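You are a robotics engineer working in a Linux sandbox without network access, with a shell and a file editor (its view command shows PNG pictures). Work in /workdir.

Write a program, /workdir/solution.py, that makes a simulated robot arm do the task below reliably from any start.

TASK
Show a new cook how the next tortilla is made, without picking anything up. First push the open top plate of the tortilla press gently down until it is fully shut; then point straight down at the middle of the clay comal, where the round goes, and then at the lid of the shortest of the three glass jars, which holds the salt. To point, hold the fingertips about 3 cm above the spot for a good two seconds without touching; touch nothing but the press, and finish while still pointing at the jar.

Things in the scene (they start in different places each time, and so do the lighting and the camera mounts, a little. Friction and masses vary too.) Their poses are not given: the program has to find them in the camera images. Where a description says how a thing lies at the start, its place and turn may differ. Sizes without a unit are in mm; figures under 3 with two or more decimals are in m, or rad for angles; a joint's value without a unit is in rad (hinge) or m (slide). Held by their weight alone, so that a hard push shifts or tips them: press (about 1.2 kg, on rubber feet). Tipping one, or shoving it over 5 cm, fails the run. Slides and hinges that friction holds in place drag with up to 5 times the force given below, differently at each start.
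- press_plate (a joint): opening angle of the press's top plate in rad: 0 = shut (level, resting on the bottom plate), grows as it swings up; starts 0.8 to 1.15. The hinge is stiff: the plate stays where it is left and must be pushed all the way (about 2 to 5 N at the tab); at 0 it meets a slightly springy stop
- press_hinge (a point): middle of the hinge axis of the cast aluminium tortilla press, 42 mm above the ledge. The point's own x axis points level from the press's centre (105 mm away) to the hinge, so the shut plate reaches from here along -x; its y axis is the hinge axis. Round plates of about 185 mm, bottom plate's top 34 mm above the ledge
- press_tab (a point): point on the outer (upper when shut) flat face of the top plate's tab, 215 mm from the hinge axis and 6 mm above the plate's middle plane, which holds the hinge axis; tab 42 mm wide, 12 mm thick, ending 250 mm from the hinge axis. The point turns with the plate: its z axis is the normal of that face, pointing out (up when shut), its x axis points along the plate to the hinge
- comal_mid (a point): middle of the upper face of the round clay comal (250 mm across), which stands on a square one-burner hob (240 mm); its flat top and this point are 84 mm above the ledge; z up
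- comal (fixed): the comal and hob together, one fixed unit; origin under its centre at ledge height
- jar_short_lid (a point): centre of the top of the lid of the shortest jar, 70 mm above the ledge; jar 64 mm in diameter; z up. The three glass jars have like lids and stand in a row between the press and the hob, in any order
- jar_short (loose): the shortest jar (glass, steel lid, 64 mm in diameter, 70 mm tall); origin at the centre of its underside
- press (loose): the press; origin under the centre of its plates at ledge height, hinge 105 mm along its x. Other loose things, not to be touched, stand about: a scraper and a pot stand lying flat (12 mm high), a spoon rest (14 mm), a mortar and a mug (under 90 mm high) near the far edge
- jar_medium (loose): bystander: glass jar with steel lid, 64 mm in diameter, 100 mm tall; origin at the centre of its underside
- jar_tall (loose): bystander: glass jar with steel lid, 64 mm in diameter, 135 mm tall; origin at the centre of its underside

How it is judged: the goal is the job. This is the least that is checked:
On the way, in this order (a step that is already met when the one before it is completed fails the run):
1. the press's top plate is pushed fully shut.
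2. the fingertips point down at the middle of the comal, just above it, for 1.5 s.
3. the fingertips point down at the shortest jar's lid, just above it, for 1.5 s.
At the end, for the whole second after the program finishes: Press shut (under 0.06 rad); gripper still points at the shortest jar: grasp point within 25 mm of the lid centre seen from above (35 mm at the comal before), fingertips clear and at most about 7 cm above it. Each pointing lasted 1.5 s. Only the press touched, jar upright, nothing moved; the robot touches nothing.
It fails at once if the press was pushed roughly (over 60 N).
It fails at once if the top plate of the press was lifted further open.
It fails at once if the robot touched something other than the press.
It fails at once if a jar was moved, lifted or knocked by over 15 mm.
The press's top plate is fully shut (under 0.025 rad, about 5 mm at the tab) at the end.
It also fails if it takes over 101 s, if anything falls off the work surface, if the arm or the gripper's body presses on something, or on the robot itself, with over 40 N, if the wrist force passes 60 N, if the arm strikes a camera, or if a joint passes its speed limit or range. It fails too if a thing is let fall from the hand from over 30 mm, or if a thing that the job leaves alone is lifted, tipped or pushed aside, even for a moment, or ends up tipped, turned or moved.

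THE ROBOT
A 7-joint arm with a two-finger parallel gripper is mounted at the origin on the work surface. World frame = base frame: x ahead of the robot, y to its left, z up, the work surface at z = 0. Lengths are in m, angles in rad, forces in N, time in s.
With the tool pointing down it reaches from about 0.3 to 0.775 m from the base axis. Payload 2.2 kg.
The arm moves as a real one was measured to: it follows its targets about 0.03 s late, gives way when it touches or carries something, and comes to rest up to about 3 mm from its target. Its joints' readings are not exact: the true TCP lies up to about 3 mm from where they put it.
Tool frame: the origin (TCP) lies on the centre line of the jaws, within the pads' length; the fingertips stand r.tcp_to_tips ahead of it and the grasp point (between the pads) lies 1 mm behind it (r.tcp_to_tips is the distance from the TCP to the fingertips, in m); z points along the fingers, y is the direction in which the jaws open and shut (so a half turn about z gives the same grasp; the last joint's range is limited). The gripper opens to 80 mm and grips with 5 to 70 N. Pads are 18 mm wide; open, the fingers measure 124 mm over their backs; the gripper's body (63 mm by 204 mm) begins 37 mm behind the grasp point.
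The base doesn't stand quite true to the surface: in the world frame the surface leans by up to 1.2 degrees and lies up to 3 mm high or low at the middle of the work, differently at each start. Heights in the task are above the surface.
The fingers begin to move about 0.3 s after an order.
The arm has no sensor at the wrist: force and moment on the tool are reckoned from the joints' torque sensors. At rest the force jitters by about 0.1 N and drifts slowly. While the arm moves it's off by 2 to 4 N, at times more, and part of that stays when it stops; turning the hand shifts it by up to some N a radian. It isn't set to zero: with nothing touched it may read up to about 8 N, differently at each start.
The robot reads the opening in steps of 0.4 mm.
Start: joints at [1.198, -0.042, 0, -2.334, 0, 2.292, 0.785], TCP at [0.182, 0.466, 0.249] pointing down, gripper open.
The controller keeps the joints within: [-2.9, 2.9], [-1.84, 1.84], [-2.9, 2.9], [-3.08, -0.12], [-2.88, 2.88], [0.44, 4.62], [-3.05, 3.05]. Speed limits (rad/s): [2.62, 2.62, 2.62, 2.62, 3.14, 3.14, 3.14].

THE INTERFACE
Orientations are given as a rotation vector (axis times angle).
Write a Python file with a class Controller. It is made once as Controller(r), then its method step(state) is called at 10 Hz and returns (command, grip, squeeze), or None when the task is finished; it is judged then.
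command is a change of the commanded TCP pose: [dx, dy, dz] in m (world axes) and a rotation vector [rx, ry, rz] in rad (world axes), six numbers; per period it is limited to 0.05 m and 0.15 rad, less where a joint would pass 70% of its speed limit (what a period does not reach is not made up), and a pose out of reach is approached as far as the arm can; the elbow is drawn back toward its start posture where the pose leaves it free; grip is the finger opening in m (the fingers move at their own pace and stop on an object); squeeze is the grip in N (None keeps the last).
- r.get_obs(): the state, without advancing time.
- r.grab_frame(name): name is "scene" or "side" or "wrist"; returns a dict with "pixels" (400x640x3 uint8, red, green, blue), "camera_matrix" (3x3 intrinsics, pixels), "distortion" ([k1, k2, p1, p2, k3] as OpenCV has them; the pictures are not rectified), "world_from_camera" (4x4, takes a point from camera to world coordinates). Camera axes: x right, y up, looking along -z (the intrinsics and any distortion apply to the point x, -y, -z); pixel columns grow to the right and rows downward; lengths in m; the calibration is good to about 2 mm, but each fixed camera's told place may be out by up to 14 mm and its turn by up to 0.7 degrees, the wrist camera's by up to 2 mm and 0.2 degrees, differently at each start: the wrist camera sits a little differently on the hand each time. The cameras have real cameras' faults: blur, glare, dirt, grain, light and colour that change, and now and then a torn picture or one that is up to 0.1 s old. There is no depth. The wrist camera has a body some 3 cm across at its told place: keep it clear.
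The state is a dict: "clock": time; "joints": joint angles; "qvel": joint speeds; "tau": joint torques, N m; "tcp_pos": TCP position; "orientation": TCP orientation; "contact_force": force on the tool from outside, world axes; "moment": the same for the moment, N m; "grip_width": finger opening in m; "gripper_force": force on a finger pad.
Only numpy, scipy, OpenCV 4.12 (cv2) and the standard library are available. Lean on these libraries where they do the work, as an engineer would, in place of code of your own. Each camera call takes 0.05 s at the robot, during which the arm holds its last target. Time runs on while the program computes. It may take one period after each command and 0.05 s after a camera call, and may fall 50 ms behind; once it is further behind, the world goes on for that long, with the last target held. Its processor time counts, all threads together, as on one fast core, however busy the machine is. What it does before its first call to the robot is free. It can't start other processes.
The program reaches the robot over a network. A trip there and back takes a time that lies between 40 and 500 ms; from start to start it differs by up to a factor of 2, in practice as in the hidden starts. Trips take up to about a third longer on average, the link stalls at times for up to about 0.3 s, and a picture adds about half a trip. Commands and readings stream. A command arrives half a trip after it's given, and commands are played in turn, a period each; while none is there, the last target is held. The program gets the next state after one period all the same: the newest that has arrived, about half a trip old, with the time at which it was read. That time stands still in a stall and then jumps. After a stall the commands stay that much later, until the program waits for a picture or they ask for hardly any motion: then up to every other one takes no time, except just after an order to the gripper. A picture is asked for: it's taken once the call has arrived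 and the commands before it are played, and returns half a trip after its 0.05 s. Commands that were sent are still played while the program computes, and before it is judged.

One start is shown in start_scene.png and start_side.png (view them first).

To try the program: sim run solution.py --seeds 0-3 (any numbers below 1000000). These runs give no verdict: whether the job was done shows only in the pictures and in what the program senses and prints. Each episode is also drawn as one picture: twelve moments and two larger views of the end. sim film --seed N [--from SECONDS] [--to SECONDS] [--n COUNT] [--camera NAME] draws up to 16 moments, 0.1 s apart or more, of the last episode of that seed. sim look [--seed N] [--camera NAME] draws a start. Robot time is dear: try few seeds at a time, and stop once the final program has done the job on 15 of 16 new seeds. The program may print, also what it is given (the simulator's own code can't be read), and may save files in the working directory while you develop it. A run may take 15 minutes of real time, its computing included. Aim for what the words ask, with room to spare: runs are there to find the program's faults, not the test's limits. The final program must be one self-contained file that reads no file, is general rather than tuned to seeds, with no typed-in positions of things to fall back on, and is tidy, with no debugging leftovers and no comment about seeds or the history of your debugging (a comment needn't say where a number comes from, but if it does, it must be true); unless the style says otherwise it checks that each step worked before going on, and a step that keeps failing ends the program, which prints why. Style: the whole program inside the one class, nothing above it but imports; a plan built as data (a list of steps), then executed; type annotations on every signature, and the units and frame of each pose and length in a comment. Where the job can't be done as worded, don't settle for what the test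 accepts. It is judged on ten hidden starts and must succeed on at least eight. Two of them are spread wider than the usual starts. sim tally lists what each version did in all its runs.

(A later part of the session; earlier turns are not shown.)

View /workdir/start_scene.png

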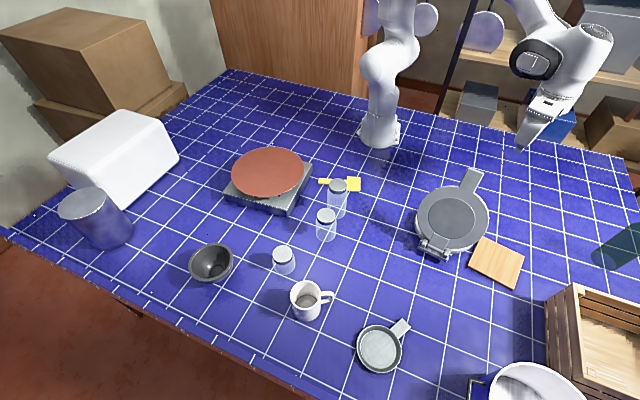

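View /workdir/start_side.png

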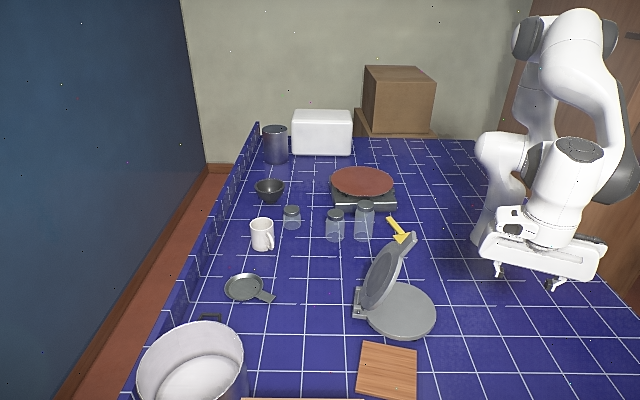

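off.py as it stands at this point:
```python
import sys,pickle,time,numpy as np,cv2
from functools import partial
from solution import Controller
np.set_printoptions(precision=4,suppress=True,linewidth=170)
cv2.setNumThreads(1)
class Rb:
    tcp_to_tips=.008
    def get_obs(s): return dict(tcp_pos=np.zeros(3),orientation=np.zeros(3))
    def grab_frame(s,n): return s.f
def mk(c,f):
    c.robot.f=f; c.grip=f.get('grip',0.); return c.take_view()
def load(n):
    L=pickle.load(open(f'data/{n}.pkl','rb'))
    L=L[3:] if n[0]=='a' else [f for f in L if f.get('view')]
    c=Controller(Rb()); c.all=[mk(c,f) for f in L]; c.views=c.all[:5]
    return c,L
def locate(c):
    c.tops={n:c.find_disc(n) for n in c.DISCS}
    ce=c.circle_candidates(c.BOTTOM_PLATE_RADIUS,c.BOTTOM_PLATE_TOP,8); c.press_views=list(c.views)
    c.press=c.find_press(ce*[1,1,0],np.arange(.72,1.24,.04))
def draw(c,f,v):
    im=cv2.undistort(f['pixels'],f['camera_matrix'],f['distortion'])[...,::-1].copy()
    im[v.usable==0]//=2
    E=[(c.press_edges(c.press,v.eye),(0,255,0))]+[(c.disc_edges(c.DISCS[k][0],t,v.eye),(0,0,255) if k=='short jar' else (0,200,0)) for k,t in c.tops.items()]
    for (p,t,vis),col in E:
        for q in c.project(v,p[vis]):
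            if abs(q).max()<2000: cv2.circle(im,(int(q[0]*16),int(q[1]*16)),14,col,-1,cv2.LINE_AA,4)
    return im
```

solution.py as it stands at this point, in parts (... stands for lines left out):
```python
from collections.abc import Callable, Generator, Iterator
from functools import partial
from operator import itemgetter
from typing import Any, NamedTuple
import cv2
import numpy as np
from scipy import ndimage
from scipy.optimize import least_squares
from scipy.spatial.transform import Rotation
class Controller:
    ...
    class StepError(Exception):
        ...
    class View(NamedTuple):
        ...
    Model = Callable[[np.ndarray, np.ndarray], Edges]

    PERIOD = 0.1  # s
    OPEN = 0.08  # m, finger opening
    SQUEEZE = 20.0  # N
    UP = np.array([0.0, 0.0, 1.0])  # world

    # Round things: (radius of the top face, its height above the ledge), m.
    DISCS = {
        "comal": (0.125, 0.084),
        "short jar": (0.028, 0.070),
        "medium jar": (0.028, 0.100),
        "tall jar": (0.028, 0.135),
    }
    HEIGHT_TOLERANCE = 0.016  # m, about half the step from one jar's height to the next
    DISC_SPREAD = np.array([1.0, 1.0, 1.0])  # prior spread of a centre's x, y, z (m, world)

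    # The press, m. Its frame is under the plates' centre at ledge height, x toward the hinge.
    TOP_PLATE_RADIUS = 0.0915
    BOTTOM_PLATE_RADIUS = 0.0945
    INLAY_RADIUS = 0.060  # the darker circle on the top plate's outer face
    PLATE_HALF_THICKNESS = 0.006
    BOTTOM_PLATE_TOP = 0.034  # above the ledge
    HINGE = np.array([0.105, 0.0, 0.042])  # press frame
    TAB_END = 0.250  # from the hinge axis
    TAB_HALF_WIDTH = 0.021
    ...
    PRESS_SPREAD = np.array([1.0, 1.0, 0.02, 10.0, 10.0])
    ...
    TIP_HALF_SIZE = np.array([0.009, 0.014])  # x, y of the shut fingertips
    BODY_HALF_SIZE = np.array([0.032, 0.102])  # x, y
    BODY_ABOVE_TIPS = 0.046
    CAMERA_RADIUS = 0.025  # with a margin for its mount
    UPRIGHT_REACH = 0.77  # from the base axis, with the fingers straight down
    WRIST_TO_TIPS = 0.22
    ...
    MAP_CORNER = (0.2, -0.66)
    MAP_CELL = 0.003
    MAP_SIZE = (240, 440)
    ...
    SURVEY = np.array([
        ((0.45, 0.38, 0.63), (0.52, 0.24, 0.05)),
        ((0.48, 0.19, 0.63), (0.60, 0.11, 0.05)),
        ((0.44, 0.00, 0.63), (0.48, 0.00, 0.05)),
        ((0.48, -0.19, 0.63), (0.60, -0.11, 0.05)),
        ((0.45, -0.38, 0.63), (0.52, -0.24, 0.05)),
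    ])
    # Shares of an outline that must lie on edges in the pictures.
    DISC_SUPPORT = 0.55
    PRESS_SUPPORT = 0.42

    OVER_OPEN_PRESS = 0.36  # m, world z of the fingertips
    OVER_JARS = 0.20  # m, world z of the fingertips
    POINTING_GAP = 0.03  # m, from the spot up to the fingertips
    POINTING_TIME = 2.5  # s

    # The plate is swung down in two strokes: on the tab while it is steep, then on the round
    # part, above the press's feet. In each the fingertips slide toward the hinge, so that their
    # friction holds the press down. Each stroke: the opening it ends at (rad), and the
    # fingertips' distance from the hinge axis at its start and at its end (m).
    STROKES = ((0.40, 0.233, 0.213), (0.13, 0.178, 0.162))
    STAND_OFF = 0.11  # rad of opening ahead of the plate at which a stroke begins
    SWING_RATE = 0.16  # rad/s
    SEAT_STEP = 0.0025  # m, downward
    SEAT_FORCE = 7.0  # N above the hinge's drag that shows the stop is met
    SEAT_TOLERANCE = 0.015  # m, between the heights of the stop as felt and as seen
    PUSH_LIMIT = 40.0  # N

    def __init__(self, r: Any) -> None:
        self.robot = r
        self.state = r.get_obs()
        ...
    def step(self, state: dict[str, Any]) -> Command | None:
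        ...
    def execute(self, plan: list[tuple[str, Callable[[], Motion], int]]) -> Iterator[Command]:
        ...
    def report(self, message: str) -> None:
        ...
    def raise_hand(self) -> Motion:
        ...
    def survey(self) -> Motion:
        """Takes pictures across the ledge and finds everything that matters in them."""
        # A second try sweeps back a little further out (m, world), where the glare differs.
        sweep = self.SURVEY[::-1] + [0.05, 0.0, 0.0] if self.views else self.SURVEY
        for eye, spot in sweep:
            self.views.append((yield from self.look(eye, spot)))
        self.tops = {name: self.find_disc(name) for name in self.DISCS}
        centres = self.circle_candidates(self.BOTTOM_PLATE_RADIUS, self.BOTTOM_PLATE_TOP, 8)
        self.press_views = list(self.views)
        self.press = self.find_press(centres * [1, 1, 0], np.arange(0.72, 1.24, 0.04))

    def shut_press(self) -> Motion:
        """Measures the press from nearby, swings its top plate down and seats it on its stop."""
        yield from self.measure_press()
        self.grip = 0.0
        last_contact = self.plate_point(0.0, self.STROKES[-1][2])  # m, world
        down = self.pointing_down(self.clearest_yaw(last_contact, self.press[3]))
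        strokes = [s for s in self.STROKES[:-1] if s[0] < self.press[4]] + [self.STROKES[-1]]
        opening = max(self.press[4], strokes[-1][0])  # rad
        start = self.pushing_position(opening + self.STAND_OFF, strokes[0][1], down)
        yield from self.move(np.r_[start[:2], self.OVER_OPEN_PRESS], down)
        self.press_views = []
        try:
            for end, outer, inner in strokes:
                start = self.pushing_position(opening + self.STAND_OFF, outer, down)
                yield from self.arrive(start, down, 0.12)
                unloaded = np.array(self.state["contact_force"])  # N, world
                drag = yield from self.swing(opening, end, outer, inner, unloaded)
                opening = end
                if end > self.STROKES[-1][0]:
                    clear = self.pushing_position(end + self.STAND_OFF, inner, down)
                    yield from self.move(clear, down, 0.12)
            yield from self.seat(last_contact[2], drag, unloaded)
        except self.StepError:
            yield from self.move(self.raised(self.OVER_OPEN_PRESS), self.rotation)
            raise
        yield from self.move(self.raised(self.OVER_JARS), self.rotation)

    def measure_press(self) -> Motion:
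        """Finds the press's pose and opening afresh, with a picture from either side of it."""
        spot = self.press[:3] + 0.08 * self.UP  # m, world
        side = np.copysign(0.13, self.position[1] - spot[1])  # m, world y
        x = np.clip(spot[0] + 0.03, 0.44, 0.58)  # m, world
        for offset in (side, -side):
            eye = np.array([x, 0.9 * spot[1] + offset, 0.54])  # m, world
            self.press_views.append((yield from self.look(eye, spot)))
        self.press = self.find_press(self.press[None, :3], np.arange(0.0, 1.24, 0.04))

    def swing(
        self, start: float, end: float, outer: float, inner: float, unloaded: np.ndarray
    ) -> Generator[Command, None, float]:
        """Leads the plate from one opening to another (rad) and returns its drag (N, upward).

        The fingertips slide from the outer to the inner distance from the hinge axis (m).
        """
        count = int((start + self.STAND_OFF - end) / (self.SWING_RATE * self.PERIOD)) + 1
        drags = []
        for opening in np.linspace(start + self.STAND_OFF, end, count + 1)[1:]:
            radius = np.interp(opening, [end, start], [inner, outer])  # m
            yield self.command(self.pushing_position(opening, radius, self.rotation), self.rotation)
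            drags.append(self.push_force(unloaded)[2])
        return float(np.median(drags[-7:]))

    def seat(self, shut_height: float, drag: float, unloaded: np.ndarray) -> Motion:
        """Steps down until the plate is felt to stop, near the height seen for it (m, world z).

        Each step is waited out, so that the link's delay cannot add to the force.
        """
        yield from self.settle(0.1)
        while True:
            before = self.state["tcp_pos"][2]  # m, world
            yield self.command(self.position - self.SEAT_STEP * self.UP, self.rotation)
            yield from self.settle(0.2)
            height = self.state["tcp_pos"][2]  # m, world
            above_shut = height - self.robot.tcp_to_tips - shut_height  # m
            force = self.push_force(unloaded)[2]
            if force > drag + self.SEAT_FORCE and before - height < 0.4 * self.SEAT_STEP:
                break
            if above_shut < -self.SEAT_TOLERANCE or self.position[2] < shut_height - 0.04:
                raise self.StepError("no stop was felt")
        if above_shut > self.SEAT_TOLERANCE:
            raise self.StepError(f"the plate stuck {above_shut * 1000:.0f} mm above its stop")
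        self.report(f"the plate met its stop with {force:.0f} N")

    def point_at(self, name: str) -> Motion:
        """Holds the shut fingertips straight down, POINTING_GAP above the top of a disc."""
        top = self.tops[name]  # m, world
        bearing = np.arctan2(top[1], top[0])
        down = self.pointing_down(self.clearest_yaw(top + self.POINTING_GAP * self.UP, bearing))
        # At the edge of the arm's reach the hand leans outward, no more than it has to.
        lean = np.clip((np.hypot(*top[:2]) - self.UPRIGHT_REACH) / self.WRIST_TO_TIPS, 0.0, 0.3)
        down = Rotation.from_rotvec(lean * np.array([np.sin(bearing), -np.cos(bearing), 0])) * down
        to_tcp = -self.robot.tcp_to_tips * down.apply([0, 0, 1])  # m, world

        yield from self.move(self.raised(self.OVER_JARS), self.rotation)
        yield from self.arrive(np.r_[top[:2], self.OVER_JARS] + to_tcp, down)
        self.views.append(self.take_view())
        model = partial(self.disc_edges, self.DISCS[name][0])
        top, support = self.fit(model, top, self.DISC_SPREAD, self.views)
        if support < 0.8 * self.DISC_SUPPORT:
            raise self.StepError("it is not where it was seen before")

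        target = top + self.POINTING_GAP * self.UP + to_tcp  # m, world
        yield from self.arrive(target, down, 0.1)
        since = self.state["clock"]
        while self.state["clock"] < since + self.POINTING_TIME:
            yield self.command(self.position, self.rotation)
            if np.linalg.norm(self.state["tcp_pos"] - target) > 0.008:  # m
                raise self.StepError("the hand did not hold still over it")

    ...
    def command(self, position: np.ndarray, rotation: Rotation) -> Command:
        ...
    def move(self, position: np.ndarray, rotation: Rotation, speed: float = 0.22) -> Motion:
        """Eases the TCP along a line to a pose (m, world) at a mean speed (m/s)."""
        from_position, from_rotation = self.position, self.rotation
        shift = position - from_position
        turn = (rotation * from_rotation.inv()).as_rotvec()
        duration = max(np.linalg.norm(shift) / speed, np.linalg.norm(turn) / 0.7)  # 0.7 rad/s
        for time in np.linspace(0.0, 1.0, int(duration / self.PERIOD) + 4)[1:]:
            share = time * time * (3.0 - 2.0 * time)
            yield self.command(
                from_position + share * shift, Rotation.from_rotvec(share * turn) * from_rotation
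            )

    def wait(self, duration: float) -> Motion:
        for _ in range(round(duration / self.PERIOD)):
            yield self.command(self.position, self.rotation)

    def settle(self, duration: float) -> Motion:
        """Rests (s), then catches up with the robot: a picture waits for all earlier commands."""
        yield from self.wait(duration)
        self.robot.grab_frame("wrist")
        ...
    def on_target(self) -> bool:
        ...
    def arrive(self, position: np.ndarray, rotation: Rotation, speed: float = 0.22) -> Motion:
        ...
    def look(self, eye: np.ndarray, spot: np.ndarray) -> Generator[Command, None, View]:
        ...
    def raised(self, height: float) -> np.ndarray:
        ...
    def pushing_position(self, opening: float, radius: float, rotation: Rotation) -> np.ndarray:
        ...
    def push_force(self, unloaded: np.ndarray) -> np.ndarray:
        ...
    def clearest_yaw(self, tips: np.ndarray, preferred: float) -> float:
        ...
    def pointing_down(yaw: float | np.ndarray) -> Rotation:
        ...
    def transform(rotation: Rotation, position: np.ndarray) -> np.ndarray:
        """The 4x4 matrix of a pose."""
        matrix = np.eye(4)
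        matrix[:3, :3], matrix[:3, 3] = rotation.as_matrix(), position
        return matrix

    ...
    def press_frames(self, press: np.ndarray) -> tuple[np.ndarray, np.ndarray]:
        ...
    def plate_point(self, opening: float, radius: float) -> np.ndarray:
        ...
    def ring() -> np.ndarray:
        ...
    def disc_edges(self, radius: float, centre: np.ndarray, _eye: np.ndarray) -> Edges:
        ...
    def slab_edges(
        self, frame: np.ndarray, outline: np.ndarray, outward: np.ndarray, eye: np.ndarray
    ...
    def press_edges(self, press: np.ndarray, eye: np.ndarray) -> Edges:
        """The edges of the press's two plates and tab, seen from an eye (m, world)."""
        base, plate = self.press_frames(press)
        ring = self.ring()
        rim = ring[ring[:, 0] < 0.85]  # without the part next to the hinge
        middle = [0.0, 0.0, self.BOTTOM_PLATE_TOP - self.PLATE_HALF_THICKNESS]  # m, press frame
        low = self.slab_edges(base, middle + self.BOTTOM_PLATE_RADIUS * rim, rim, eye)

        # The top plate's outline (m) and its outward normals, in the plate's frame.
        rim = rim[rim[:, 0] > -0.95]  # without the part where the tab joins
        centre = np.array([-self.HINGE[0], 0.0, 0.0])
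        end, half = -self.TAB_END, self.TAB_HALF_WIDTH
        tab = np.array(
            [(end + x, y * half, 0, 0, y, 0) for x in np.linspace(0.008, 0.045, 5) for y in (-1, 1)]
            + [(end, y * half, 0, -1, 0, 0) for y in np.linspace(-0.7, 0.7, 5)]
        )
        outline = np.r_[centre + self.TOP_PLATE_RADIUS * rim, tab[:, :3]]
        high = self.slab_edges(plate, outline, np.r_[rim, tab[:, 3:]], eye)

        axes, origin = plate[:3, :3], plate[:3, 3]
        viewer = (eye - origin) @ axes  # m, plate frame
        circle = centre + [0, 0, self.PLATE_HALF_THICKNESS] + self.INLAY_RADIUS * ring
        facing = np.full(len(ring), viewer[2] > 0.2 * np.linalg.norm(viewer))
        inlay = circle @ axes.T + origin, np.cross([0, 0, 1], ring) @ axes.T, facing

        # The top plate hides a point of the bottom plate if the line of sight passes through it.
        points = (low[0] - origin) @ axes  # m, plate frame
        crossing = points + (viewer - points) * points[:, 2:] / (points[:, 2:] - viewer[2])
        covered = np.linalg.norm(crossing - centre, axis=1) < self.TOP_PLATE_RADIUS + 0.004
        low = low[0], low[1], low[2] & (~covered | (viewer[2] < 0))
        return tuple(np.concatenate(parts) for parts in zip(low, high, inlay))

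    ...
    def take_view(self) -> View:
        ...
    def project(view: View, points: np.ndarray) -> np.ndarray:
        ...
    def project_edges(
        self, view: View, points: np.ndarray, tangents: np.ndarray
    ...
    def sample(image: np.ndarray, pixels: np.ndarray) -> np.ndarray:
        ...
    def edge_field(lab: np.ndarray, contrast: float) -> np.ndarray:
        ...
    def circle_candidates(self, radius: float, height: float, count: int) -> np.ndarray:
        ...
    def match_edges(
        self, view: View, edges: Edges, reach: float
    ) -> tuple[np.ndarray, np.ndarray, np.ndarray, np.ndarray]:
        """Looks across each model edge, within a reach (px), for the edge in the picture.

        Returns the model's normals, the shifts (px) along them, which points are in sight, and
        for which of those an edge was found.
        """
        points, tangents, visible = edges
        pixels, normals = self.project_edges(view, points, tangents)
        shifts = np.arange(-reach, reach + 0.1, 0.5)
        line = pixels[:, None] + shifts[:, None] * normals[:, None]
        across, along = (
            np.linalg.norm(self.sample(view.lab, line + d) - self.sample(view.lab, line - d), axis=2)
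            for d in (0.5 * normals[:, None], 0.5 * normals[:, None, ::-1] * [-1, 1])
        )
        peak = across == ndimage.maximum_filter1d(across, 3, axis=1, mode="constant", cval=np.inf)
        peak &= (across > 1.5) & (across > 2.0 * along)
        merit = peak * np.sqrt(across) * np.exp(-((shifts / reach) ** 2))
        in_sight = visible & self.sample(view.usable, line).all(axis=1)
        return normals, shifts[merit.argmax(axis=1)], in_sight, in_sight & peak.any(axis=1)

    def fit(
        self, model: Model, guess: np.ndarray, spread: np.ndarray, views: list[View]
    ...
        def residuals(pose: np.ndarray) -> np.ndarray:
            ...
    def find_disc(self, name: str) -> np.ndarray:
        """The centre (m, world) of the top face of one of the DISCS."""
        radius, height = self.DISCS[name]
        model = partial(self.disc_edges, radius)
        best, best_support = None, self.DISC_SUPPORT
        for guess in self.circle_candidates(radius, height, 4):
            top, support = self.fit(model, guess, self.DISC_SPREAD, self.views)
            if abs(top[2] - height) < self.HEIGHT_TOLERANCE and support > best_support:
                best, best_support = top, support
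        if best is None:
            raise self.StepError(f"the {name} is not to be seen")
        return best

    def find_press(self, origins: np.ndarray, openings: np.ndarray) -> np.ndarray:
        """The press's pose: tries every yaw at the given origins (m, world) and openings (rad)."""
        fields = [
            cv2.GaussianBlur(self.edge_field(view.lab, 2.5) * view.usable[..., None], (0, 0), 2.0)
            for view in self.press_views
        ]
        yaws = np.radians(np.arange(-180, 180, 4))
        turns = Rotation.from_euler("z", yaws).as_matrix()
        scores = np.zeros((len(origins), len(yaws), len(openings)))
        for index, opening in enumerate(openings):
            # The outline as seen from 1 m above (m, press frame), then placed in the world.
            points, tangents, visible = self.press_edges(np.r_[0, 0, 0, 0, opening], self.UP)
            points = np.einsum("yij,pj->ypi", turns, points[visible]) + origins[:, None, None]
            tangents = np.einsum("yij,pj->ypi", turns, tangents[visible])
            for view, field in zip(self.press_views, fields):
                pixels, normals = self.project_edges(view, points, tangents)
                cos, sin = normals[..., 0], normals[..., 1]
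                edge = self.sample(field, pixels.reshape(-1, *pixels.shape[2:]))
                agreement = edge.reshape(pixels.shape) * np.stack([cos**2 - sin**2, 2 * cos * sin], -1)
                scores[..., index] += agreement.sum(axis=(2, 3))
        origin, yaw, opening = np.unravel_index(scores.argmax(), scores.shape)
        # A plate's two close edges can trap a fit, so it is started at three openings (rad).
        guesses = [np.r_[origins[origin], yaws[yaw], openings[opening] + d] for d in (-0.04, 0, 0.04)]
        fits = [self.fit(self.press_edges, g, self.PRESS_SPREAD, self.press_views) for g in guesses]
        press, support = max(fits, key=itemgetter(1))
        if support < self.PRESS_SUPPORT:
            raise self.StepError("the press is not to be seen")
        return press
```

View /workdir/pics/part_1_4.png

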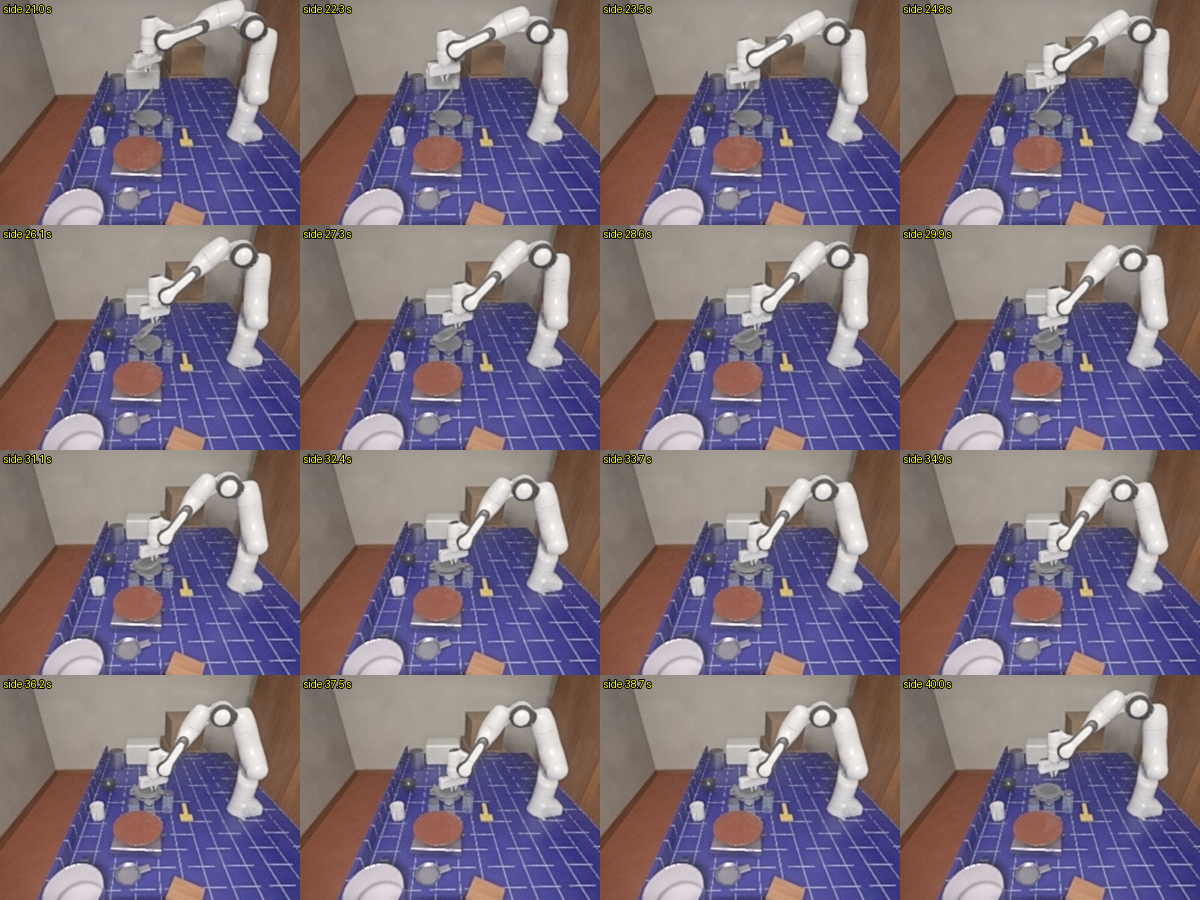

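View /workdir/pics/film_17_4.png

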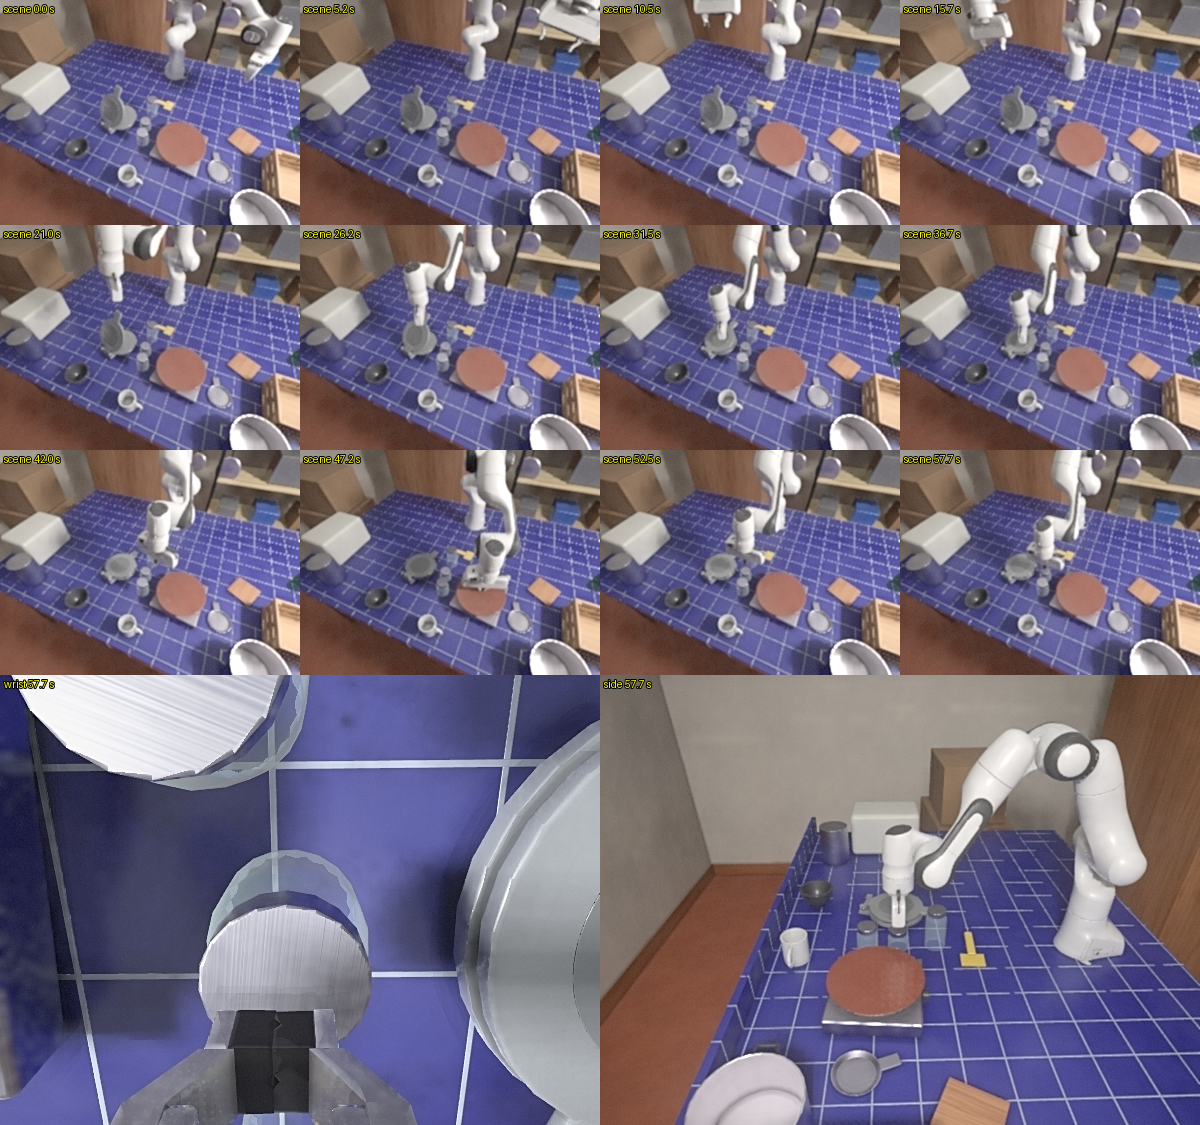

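```bash
cd /workdir; python3 - <<'EOF'
s=open('solution.py').read()
def rep(a,b):
    global s
    assert s.count(a)==1,a
    s=s.replace(a,b)
rep('''    # Round things: (radius of the top face, its height above the ledge), m.
    DISCS = {
        "comal": (0.125, 0.084),
        "short jar": (0.028, 0.070),
        "medium jar": (0.028, 0.100),
        "tall jar": (0.028, 0.135),
    }
    HEIGHT_TOLERANCE = 0.016  # m, about half the step from one jar's height to the next
''','''    # Round things, in the order they are sought: (radius of the top face, its height), m.
    DISCS = {
        "comal": (0.125, 0.084),
        "tall jar": (0.028, 0.135),
        "medium jar": (0.028, 0.100),
        "short jar": (0.028, 0.070),
    }
    HEIGHT_TOLERANCE = 0.013  # m, for a top face at the middle of the work
    LEDGE_LEAN = 0.021  # rad at most, which widens that tolerance away from the middle
''')
rep('''        self.tops = {name: self.find_disc(name) for name in self.DISCS}
''','''        self.tops = {}
        for name in self.DISCS:
            self.tops[name] = self.find_disc(name)
''')
rep('''        """The centre (m, world) of the top face of one of the DISCS."""''','''        """The centre (m, world) of a disc's top face, apart from those found before it."""''')
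rep('''        best, best_support = None, self.DISC_SUPPORT
''','''        middle = self.SURVEY[:, 1].mean(axis=0)  # m, world
        best, best_support = None, self.DISC_SUPPORT
''')
rep('''            if abs(top[2] - height) < self.HEIGHT_TOLERANCE and support > best_support:
''','''            tolerance = self.HEIGHT_TOLERANCE + self.LEDGE_LEAN * np.hypot(*(top - middle)[:2])  # m
            taken = any(np.hypot(*(top - other)[:2]) < 0.05 for other in self.tops.values())  # m
            if abs(top[2] - height) < tolerance and not taken and support > best_support:
''')
rep("POINTING_GAP = 0.03  #","POINTING_GAP = 0.032  #")
rep("force > drag + self.SEAT_FORCE and before - height < 0.4 * self.SEAT_STEP:","force > stop_force and before - height < 0.4 * self.SEAT_STEP:")
rep('''        yield from self.settle(0.1)
''','''        stop_force = max(drag, self.LEAST_DRAG) + self.SEAT_FORCE  # N
        yield from self.settle(0.1)
''')
rep("    SEAT_FORCE = 7.0","    LEAST_DRAG = 3.0  # N, assumed when less is felt\n    SEAT_FORCE = 7.0")
rep('''                unloaded = np.array(self.state["contact_force"])''','''                if self.state["grip_width"] > 0.005:  # m
                    raise self.StepError("the fingers did not shut")
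                unloaded = np.array(self.state["contact_force"])''')
rep('''        across, along = (
            np.linalg.norm(self.sample(view.lab, line + d) - self.sample(view.lab, line - d), axis=2)
''','''        colours = partial(self.sample, view.lab)
        across, along = (
            np.linalg.norm(colours(line + d) - colours(line - d), axis=2)
''')
rep('''                agreement = edge.reshape(pixels.shape) * np.stack([cos**2 - sin**2, 2 * cos * sin], -1)
                scores[..., index] += agreement.sum(axis=(2, 3))
''','''                expected = np.stack([cos**2 - sin**2, 2 * cos * sin], axis=-1)
                scores[..., index] += np.sum(edge.reshape(pixels.shape) * expected, axis=(2, 3))
''')
rep('''        guesses = [np.r_[origins[origin], yaws[yaw], openings[opening] + d] for d in (-0.04, 0, 0.04)]
''','''        starts = openings[opening] + np.array([-0.04, 0.0, 0.04])
        guesses = [np.r_[origins[origin], yaws[yaw], start] for start in starts]
''')
open('solution.py','w').write(s)
o=open('off.py').read().replace("    c.tops={n:c.find_disc(n) for n in c.DISCS}\n","    c.tops={}\n    for n in c.DISCS: c.tops[n]=c.find_disc(n)\n");open('off.py','w').write(o)
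EOF
awk 'length>100' solution.py
cat > stress.py <<'EOF'
from off import *
from multiprocessing import Pool
def one(s):
    rng=np.random.default_rng(s); c,L=load(f'b{s}'); locate(c); ref=dict(c.tops); p0=c.press.copy(); out=[]
    for mode in ['down','up','noise','dark','bright','blur','blank']:
        dz={'down':-.005,'up':.01}.get(mode,0); V=[]
        for i,f in enumerate(L[:7]):
            f=dict(f); T=f['world_from_camera'].copy(); T[2,3]+=dz; f['world_from_camera']=T; im=f['pixels'].astype(float)
            if mode=='noise': im+=rng.normal(0,22,im.shape)
            if mode=='dark': im=im*.45+rng.normal(0,6,im.shape)
            if mode=='bright': im*=1.5
            if mode=='blur': im=cv2.GaussianBlur(im,(0,0),2)
            if mode=='blank' and i==s%5: im[:]=255
            f['pixels']=im.clip(0,255).astype(np.uint8); V.append(mk(c,f))
        c.views=V[:5]
        try:
            locate(c); c.press_views=V; c.press=c.find_press(c.press[None,:3],np.arange(0,1.24,.04))
            e=max(np.linalg.norm(c.tops[k]-ref[k]-[0,0,dz]) for k in ref); d=c.press-p0-[0,0,dz,0,0]
            out.append(f'{mode}: {e*1e3:.0f}/{np.linalg.norm(d[:3])*1e3:.0f}mm {abs(d[3:]).max():.2f}')
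        except c.StepError as x: out.append(f'{mode}: FAIL {x}')
    return s,out
with Pool(4) as p:
    for r in p.map(one,range(8)): print(r)
EOF
OMP_NUM_THREADS=1 python3 stress.py
cat solution.py tail.py > dev2.py; cat >> dev2.py <<'EOF'
_B2=Controller
class Controller(_B2):
    _n=0
    def push_force(s,u):
        s._n+=1
        if s._n==24: raise s.StepError('injected fault')
        return super().push_force(u)
    def point_at(s,n):
        yield from super().point_at(n)
        if n=='comal': yield from super().point_at('tall jar')
EOF
sim run dev2.py --seeds 1
```

```text
(0, ['down: 0/1mm 0.00', 'up: 0/1mm 0.00', 'noise: 1/1mm 0.00', 'dark: 0/1mm 0.00', 'bright: FAIL the comal is not to be seen', 'blur: 1/1mm 0.00', 'blank: 1/1mm 0.00'])
(1, ['down: 0/1mm 0.00', 'up: 0/0mm 0.00', 'noise: 1/1mm 0.00', 'dark: 0/1mm 0.00', 'bright: 0/0mm 0.00', 'blur: 1/0mm 0.00', 'blank: 1/1mm 0.00'])
(2, ['down: 0/0mm 0.00', 'up: 0/0mm 0.00', 'noise: 0/0mm 0.01', 'dark: 1/0mm 0.00', 'bright: 1/1mm 0.00', 'blur: 0/1mm 0.00', 'blank: 0/0mm 0.00'])
(3, ['down: 0/0mm 0.00', 'up: 0/0mm 0.00', 'noise: 0/1mm 0.00', 'dark: 0/0mm 0.00', 'bright: 0/0mm 0.01', 'blur: 1/1mm 0.00', 'blank: 1/0mm 0.00'])
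(4, ['down: 0/1mm 0.00', 'up: 0/1mm 0.00', 'noise: 0/1mm 0.00', 'dark: 0/1mm 0.00', 'bright: 0/1mm 0.00', 'blur: 1/1mm 0.00', 'blank: 1/1mm 0.00'])
(5, ['down: 0/1mm 0.00', 'up: 0/1mm 0.00', 'noise: 1/1mm 0.01', 'dark: 0/1mm 0.01', 'bright: 0/1mm 0.00', 'blur: 1/1mm 0.01', 'blank: 0/1mm 0.00'])
(6, ['down: 0/0mm 0.00', 'up: 0/0mm 0.00', 'noise: 0/1mm 0.00', 'dark: 0/1mm 0.00', 'bright: 1/0mm 0.00', 'blur: 1/1mm 0.00', 'blank: 1/0mm 0.00'])
(7, ['down: 0/1mm 0.00', 'up: 0/1mm 0.00', 'noise: 1/1mm 0.00', 'dark: 0/1mm 0.00', 'bright: 0/1mm 0.00', 'blur: 0/1mm 0.00', 'blank: 0/1mm 0.00'])
seed 1: ran (72.53 s, 3.07 s of it while the program computed)
  peaks (forces smoothed over 0.04 s; joint_speed as a share of its limit): {'wrist_N': 21.73, 'joint_speed': 0.44}
  printed:
      1.8 s  done: raise the hand
       comal [ 0.5688 -0.1506  0.0806]
       tall jar [0.8127 0.131  0.1263]
       medium jar [0.3331 0.0017 0.1001]
       short jar [0.648  0.0898 0.0636]
       press [ 0.4535  0.1809 -0.0025  0.3085  0.8222] 0.87
     12.5 s  done: find the press, the comal and the jars
       press [ 0.4534  0.1807 -0.0026  0.3076  0.822 ] 0.88
       turn -0.02
     26.8 s  could not shut the press: injected fault
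       press [ 0.4531  0.1803 -0.0036  0.296   0.5691] 0.83
       turn -0.01
       drag 4.9 peak 5.6
       drag 5.6 peak 7.2
     47.5 s  the plate met its stop with 20 N
       stop above predicted 5.6 mm
     48.4 s  done: shut the press
       turn 0.00
       tcp - survey top [-0.0004  0.0008  0.0399] support 0.95
       turn 0.00
       tcp - survey top [-0.0015 -0.0007  0.0391] support 0.94
     63.8 s  done: point at the comal
       turn -0.15
       tcp - survey top [-0.002   0.0003  0.0422] support 0.99
     71.0 s  done: point at the shortest jar
    data/s_325683.pkl
seed 1 drawn, picture: /workdir/pics/film_18_1.png
1 run
```

```bash
cd /workdir; python3 - <<'EOF'
s=open('solution.py').read()
def rep(a,b):
    global s
    assert s.count(a)==1,a
    s=s.replace(a,b)
rep('''        in_sight = visible & self.sample(view.usable, line).all(axis=1)
''','''        washed_out = colours(line)[..., 0].min(axis=1) > 98.0  # lightness; white is 100
        in_sight = visible & ~washed_out & self.sample(view.usable, line).all(axis=1)
''')
rep('"it is not where it was seen before"','f"only {support:.0%} of its rim is confirmed"')
rep('''            self.tops[name] = self.find_disc(name)
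''','''            self.tops[name] = self.find_disc(name)
            self.report(f"the top of the {name} is at {self.tops[name].round(3)} m")
''')
rep('''np.arange(0.0, 1.24, 0.04))
''','''np.arange(0.0, 1.24, 0.04))
        self.report(f"the press is at {self.press[:3].round(3)} m, {self.press[4]:.2f} rad open")
''')
rep('''        self.report(f"the plate met its stop with {force:.0f} N")''','''        self.report(f"stop met with {force:.0f} N, {above_shut * 1000:+.0f} mm from its seen height")''')
rep('''        self.report(f"stop met with {force:.0f} N, {above_shut * 1000:+.0f} mm from its seen height")''','''        self.report(f"stop met with {force:.0f} N, {above_shut * 1000:+.0f} mm from where seen")''')
rep('''        start = self.pushing_position(opening + self.STAND_OFF, strokes[0][1], down)
''','''        start = self.pushing_position(opening + self.STAND_OFF, strokes[0][1], down)  # m, world
''')
rep('''start = self.pushing_position(opening + self.STAND_OFF, outer, down)
''','''start = self.pushing_position(opening + self.STAND_OFF, outer, down)  # m, world
''')
rep('''inner, down)
''','''inner, down)  # m, world
''')
rep('''self.BOTTOM_PLATE_TOP, 8)
        self.press_views = list(self.views)
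        self.press = self.find_press(centres * [1, 1, 0], np.arange(0.72, 1.24, 0.04))''','''self.BOTTOM_PLATE_TOP, 8)
        origins = centres - self.BOTTOM_PLATE_TOP * self.UP  # m, world
        self.press_views = list(self.views)
        self.press = self.find_press(origins, np.arange(0.72, 1.24, 0.04))''')
rep('''        shift = position - from_position
        turn = (rotation * from_rotation.inv()).as_rotvec()
''','''        shift = position - from_position  # m, world
        turn = (rotation * from_rotation.inv()).as_rotvec()  # rad, world
''')
rep('''        circle = centre +''','''        # The inlay (m, plate frame) does not show at a grazing angle.
        circle = centre +''')
rep('''    def wait(self, duration: float) -> Motion:
''','''    def wait(self, duration: float) -> Motion:
        """Holds the commanded pose for a time (s)."""
''')
rep('''The fingertips slide from the outer to the inner distance from the hinge axis (m).
''','''The fingertips slide from the outer to the inner distance from the hinge axis (m).
        Forces count from the unloaded reading (N, world).
''')
rep('"""The 4x4 matrix of a pose."""','"""The 4x4 matrix of a pose (m), in the frame its parts are given in."""')
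open('solution.py','w').write(s)
EOF
awk 'length>100' solution.py; OMP_NUM_THREADS=1 python3 stress.py; sed -n 1,275p solution.py
```

```text
(0, ['down: 0/1mm 0.00', 'up: 0/1mm 0.00', 'noise: 1/1mm 0.00', 'dark: 0/1mm 0.00', 'bright: 1/1mm 0.00', 'blur: 1/1mm 0.00', 'blank: 1/1mm 0.00'])
(1, ['down: 0/1mm 0.00', 'up: 0/0mm 0.00', 'noise: 1/1mm 0.00', 'dark: 0/1mm 0.00', 'bright: 0/0mm 0.00', 'blur: 1/0mm 0.00', 'blank: 1/1mm 0.00'])
(2, ['down: 0/0mm 0.00', 'up: 0/0mm 0.00', 'noise: 0/0mm 0.01', 'dark: 1/0mm 0.00', 'bright: 1/1mm 0.00', 'blur: 0/1mm 0.00', 'blank: 0/0mm 0.00'])
(3, ['down: 0/0mm 0.00', 'up: 0/0mm 0.00', 'noise: 0/1mm 0.00', 'dark: 0/0mm 0.00', 'bright: 0/0mm 0.01', 'blur: 1/1mm 0.00', 'blank: 1/0mm 0.00'])
(4, ['down: 0/1mm 0.00', 'up: 0/1mm 0.00', 'noise: 0/1mm 0.00', 'dark: 0/1mm 0.00', 'bright: 0/1mm 0.00', 'blur: 1/1mm 0.00', 'blank: 1/1mm 0.00'])
(5, ['down: 0/1mm 0.00', 'up: 0/1mm 0.00', 'noise: 1/1mm 0.01', 'dark: 0/1mm 0.01', 'bright: 0/1mm 0.00', 'blur: 1/1mm 0.01', 'blank: 0/1mm 0.00'])
(6, ['down: 0/0mm 0.00', 'up: 0/0mm 0.00', 'noise: 0/1mm 0.00', 'dark: 0/1mm 0.00', 'bright: 1/0mm 0.00', 'blur: 1/1mm 0.00', 'blank: 1/0mm 0.00'])
(7, ['down: 0/1mm 0.00', 'up: 0/1mm 0.00', 'noise: 1/1mm 0.00', 'dark: 0/1mm 0.00', 'bright: 0/1mm 0.00', 'blur: 0/1mm 0.00', 'blank: 0/1mm 0.00'])
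from collections.abc import Callable, Generator, Iterator
from functools import partial
from operator import itemgetter
from typing import Any, NamedTuple

import cv2
import numpy as np
from scipy import ndimage
from scipy.optimize import least_squares
from scipy.spatial.transform import Rotation


class Controller:
    """Shuts the tortilla press, then points at the comal and at the shortest jar.

    Things are found by fitting their known outlines to wrist-camera pictures taken from several
    places. Lengths are in m, angles in rad, forces in N and times in s. Positions and
    orientations are in the world frame unless a comment names another.
    """

    class StepError(Exception):
        """A step did not reach its goal and may be tried again."""

    class View(NamedTuple):
        """One rectified wrist picture."""

        lab: np.ndarray  # smoothed Lab colours, with the thin tile joints taken out
        usable: np.ndarray  # 1 where the pixel is clear of the fingers and the border
        projection: np.ndarray  # 3x4, world (m) to pixels
        eye: np.ndarray  # camera position (m, world)

    # TCP change (m and rad, world axes), finger opening (m), squeeze (N).
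    Command = tuple[np.ndarray, float, float]
    Motion = Generator[Command, None, None]
    # Edge points (m, world), their unit tangents (world), and which of them the eye can see.
    Edges = tuple[np.ndarray, np.ndarray, np.ndarray]
    # Gives a thing's edges from its pose and an eye (m, world).
    Model = Callable[[np.ndarray, np.ndarray], Edges]

    PERIOD = 0.1  # s
    OPEN = 0.08  # m, finger opening
    SQUEEZE = 20.0  # N
    UP = np.array([0.0, 0.0, 1.0])  # world

    # Round things, in the order they are sought: (radius of the top face, its height), m.
    DISCS = {
        "comal": (0.125, 0.084),
        "tall jar": (0.028, 0.135),
        "medium jar": (0.028, 0.100),
        "short jar": (0.028, 0.070),
    }
    HEIGHT_TOLERANCE = 0.013  # m, for a top face at the middle of the work
    LEDGE_LEAN = 0.021  # rad at most, which widens that tolerance away from the middle
    DISC_SPREAD = np.array([1.0, 1.0, 1.0])  # prior spread of a centre's x, y, z (m, world)

    # The press, m. Its frame is under the plates' centre at ledge height, x toward the hinge.
    TOP_PLATE_RADIUS = 0.0915
    BOTTOM_PLATE_RADIUS = 0.0945
    INLAY_RADIUS = 0.060  # the darker circle on the top plate's outer face
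    PLATE_HALF_THICKNESS = 0.006
    BOTTOM_PLATE_TOP = 0.034  # above the ledge
    HINGE = np.array([0.105, 0.0, 0.042])  # press frame
    TAB_END = 0.250  # from the hinge axis
    TAB_HALF_WIDTH = 0.021
    # Prior spread of the press's pose: x, y, z (m, world), yaw, opening (rad).
    PRESS_SPREAD = np.array([1.0, 1.0, 0.02, 10.0, 10.0])

    # The hand, m, tool frame.
    TIP_HALF_SIZE = np.array([0.009, 0.014])  # x, y of the shut fingertips
    BODY_HALF_SIZE = np.array([0.032, 0.102])  # x, y
    BODY_ABOVE_TIPS = 0.046
    CAMERA_RADIUS = 0.025  # with a margin for its mount
    UPRIGHT_REACH = 0.77  # from the base axis, with the fingers straight down
    WRIST_TO_TIPS = 0.22

    # The searched part of the ledge: corner (m, world x and y), cell (m), cells along x and y.
    MAP_CORNER = (0.2, -0.66)
    MAP_CELL = 0.003
    MAP_SIZE = (240, 440)
    # Survey pictures: (camera position, point looked at), m, world.
    SURVEY = np.array([
        ((0.45, 0.38, 0.63), (0.52, 0.24, 0.05)),
        ((0.48, 0.19, 0.63), (0.60, 0.11, 0.05)),
        ((0.44, 0.00, 0.63), (0.48, 0.00, 0.05)),
        ((0.48, -0.19, 0.63), (0.60, -0.11, 0.05)),
        ((0.45, -0.38, 0.63), (0.52, -0.24, 0.05)),
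    ])
    # Shares of an outline that must lie on edges in the pictures.
    DISC_SUPPORT = 0.55
    PRESS_SUPPORT = 0.42

    OVER_OPEN_PRESS = 0.36  # m, world z of the fingertips
    OVER_JARS = 0.20  # m, world z of the fingertips
    POINTING_GAP = 0.032  # m, from the spot up to the fingertips
    POINTING_TIME = 2.5  # s

    # The plate is swung down in two strokes: on the tab while it is steep, then on the round
    # part, above the press's feet. In each the fingertips slide toward the hinge, so that their
    # friction holds the press down. Each stroke: the opening it ends at (rad), and the
    # fingertips' distance from the hinge axis at its start and at its end (m).
    STROKES = ((0.40, 0.233, 0.213), (0.13, 0.178, 0.162))
    STAND_OFF = 0.11  # rad of opening ahead of the plate at which a stroke begins
    SWING_RATE = 0.16  # rad/s
    SEAT_STEP = 0.0025  # m, downward
    LEAST_DRAG = 3.0  # N, assumed when less is felt
    SEAT_FORCE = 7.0  # N above the hinge's drag that shows the stop is met
    SEAT_TOLERANCE = 0.015  # m, between the heights of the stop as felt and as seen
    PUSH_LIMIT = 40.0  # N

    def __init__(self, r: Any) -> None:
        self.robot = r
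        self.state = r.get_obs()
        self.position = np.array(self.state["tcp_pos"])  # commanded TCP (m, world)
        self.rotation = Rotation.from_rotvec(self.state["orientation"])  # commanded (world)
        self.grip = self.OPEN  # m
        self.tool_from_camera = np.eye(4)  # m; measured by the first step
        self.views: list[Controller.View] = []  # pictures of the ledge
        self.press_views: list[Controller.View] = []  # pictures since the press was last touched
        self.tops: dict[str, np.ndarray] = {}  # centres of the discs' top faces (m, world)
        self.press = np.zeros(5)  # x, y, z (m, world), yaw, opening (rad)
        # Each step: what it is for, the action, how often it may be tried.
        plan = [
            ("raise the hand", self.raise_hand, 2),
            ("find the press, the comal and the jars", self.survey, 2),
            ("shut the press", self.shut_press, 3),
            ("point at the comal", partial(self.point_at, "comal"), 2),
            ("point at the shortest jar", partial(self.point_at, "short jar"), 2),
        ]
        self.commands = self.execute(plan)

    def step(self, state: dict[str, Any]) -> Command | None:
        self.state = state
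        return next(self.commands, None)

    def execute(self, plan: list[tuple[str, Callable[[], Motion], int]]) -> Iterator[Command]:
        """Runs the steps in turn; one that keeps failing ends the program."""
        for name, action, tries in plan:
            for _ in range(tries):
                try:
                    yield from action()
                    self.report(f"done: {name}")
                    break
                except self.StepError as error:
                    self.report(f"could not {name}: {error}")
            else:
                self.report(f"stopping, as {tries} tries to {name} failed")
                return

    def report(self, message: str) -> None:
        print(f"{self.state['clock']:5.1f} s  {message}")

    # ---------------------------------------------------------------- steps

    def raise_hand(self) -> Motion:
        """Notes where the camera sits on the hand, then rises above everything on the ledge."""
        world_from_camera = self.robot.grab_frame("wrist")["world_from_camera"]
        world_from_tool = self.transform(self.rotation, self.position)
        self.tool_from_camera = np.linalg.inv(world_from_tool) @ world_from_camera
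        yield from self.arrive(self.raised(self.OVER_OPEN_PRESS), self.rotation)

    def survey(self) -> Motion:
        """Takes pictures across the ledge and finds everything that matters in them."""
        # A second try sweeps back a little further out (m, world), where the glare differs.
        sweep = self.SURVEY[::-1] + [0.05, 0.0, 0.0] if self.views else self.SURVEY
        for eye, spot in sweep:
            self.views.append((yield from self.look(eye, spot)))
        self.tops = {}
        for name in self.DISCS:
            self.tops[name] = self.find_disc(name)
            self.report(f"the top of the {name} is at {self.tops[name].round(3)} m")
        centres = self.circle_candidates(self.BOTTOM_PLATE_RADIUS, self.BOTTOM_PLATE_TOP, 8)
        origins = centres - self.BOTTOM_PLATE_TOP * self.UP  # m, world
        self.press_views = list(self.views)
        self.press = self.find_press(origins, np.arange(0.72, 1.24, 0.04))

    def shut_press(self) -> Motion:
        """Measures the press from nearby, swings its top plate down and seats it on its stop."""
        yield from self.measure_press()
        self.grip = 0.0
        last_contact = self.plate_point(0.0, self.STROKES[-1][2])  # m, world
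        down = self.pointing_down(self.clearest_yaw(last_contact, self.press[3]))
        strokes = [s for s in self.STROKES[:-1] if s[0] < self.press[4]] + [self.STROKES[-1]]
        opening = max(self.press[4], strokes[-1][0])  # rad
        start = self.pushing_position(opening + self.STAND_OFF, strokes[0][1], down)  # m, world
        yield from self.move(np.r_[start[:2], self.OVER_OPEN_PRESS], down)
        self.press_views = []
        try:
            for end, outer, inner in strokes:
                start = self.pushing_position(opening + self.STAND_OFF, outer, down)  # m, world
                yield from self.arrive(start, down, 0.12)
                if self.state["grip_width"] > 0.005:  # m
                    raise self.StepError("the fingers did not shut")
                unloaded = np.array(self.state["contact_force"])  # N, world
                drag = yield from self.swing(opening, end, outer, inner, unloaded)
                opening = end
                if end > self.STROKES[-1][0]:
                    clear = self.pushing_position(end + self.STAND_OFF, inner, down)  # m, world
                    yield from self.move(clear, down, 0.12)
            yield from self.seat(last_contact[2], drag, unloaded)
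        except self.StepError:
            yield from self.move(self.raised(self.OVER_OPEN_PRESS), self.rotation)
            raise
        yield from self.move(self.raised(self.OVER_JARS), self.rotation)

    def measure_press(self) -> Motion:
        """Finds the press's pose and opening afresh, with a picture from either side of it."""
        spot = self.press[:3] + 0.08 * self.UP  # m, world
        side = np.copysign(0.13, self.position[1] - spot[1])  # m, world y
        x = np.clip(spot[0] + 0.03, 0.44, 0.58)  # m, world
        for offset in (side, -side):
            eye = np.array([x, 0.9 * spot[1] + offset, 0.54])  # m, world
            self.press_views.append((yield from self.look(eye, spot)))
        self.press = self.find_press(self.press[None, :3], np.arange(0.0, 1.24, 0.04))
        self.report(f"the press is at {self.press[:3].round(3)} m, {self.press[4]:.2f} rad open")

    def swing(
        self, start: float, end: float, outer: float, inner: float, unloaded: np.ndarray
    ) -> Generator[Command, None, float]:
        """Leads the plate from one opening to another (rad) and returns its drag (N, upward).

        The fingertips slide from the outer to the inner distance from the hinge axis (m).
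        Forces count from the unloaded reading (N, world).
        """
        count = int((start + self.STAND_OFF - end) / (self.SWING_RATE * self.PERIOD)) + 1
        drags = []
        for opening in np.linspace(start + self.STAND_OFF, end, count + 1)[1:]:
            radius = np.interp(opening, [end, start], [inner, outer])  # m
            yield self.command(self.pushing_position(opening, radius, self.rotation), self.rotation)
            drags.append(self.push_force(unloaded)[2])
        return float(np.median(drags[-7:]))

    def seat(self, shut_height: float, drag: float, unloaded: np.ndarray) -> Motion:
        """Steps down until the plate is felt to stop, near the height seen for it (m, world z).

        Each step is waited out, so that the link's delay cannot add to the force.
        """
        stop_force = max(drag, self.LEAST_DRAG) + self.SEAT_FORCE  # N
        yield from self.settle(0.1)
        while True:
            before = self.state["tcp_pos"][2]  # m, world
            yield self.command(self.position - self.SEAT_STEP * self.UP, self.rotation)
            yield from self.settle(0.2)
            height = self.state["tcp_pos"][2]  # m, world
            above_shut = height - self.robot.tcp_to_tips - shut_height  # m
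            force = self.push_force(unloaded)[2]
            if force > stop_force and before - height < 0.4 * self.SEAT_STEP:
                break
            if above_shut < -self.SEAT_TOLERANCE or self.position[2] < shut_height - 0.04:
                raise self.StepError("no stop was felt")
        if above_shut > self.SEAT_TOLERANCE:
            raise self.StepError(f"the plate stuck {above_shut * 1000:.0f} mm above its stop")
        self.report(f"stop met with {force:.0f} N, {above_shut * 1000:+.0f} mm from where seen")

    def point_at(self, name: str) -> Motion:
        """Holds the shut fingertips straight down, POINTING_GAP above the top of a disc."""
        top = self.tops[name]  # m, world
        bearing = np.arctan2(top[1], top[0])
        down = self.pointing_down(self.clearest_yaw(top + self.POINTING_GAP * self.UP, bearing))
        # At the edge of the arm's reach the hand leans outward, no more than it has to.
        lean = np.clip((np.hypot(*top[:2]) - self.UPRIGHT_REACH) / self.WRIST_TO_TIPS, 0.0, 0.3)
        down = Rotation.from_rotvec(lean * np.array([np.sin(bearing), -np.cos(bearing), 0])) * down
        to_tcp = -self.robot.tcp_to_tips * down.apply([0, 0, 1])  # m, world

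        yield from self.move(self.raised(self.OVER_JARS), self.rotation)
        yield from self.arrive(np.r_[top[:2], self.OVER_JARS] + to_tcp, down)
        self.views.append(self.take_view())
        model = partial(self.disc_edges, self.DISCS[name][0])
        top, support = self.fit(model, top, self.DISC_SPREAD, self.views)
        if support < 0.8 * self.DISC_SUPPORT:
            raise self.StepError(f"only {support:.0%} of its rim is confirmed")

        target = top + self.POINTING_GAP * self.UP + to_tcp  # m, world
        yield from self.arrive(target, down, 0.1)
        since = self.state["clock"]
        while self.state["clock"] < since + self.POINTING_TIME:
```

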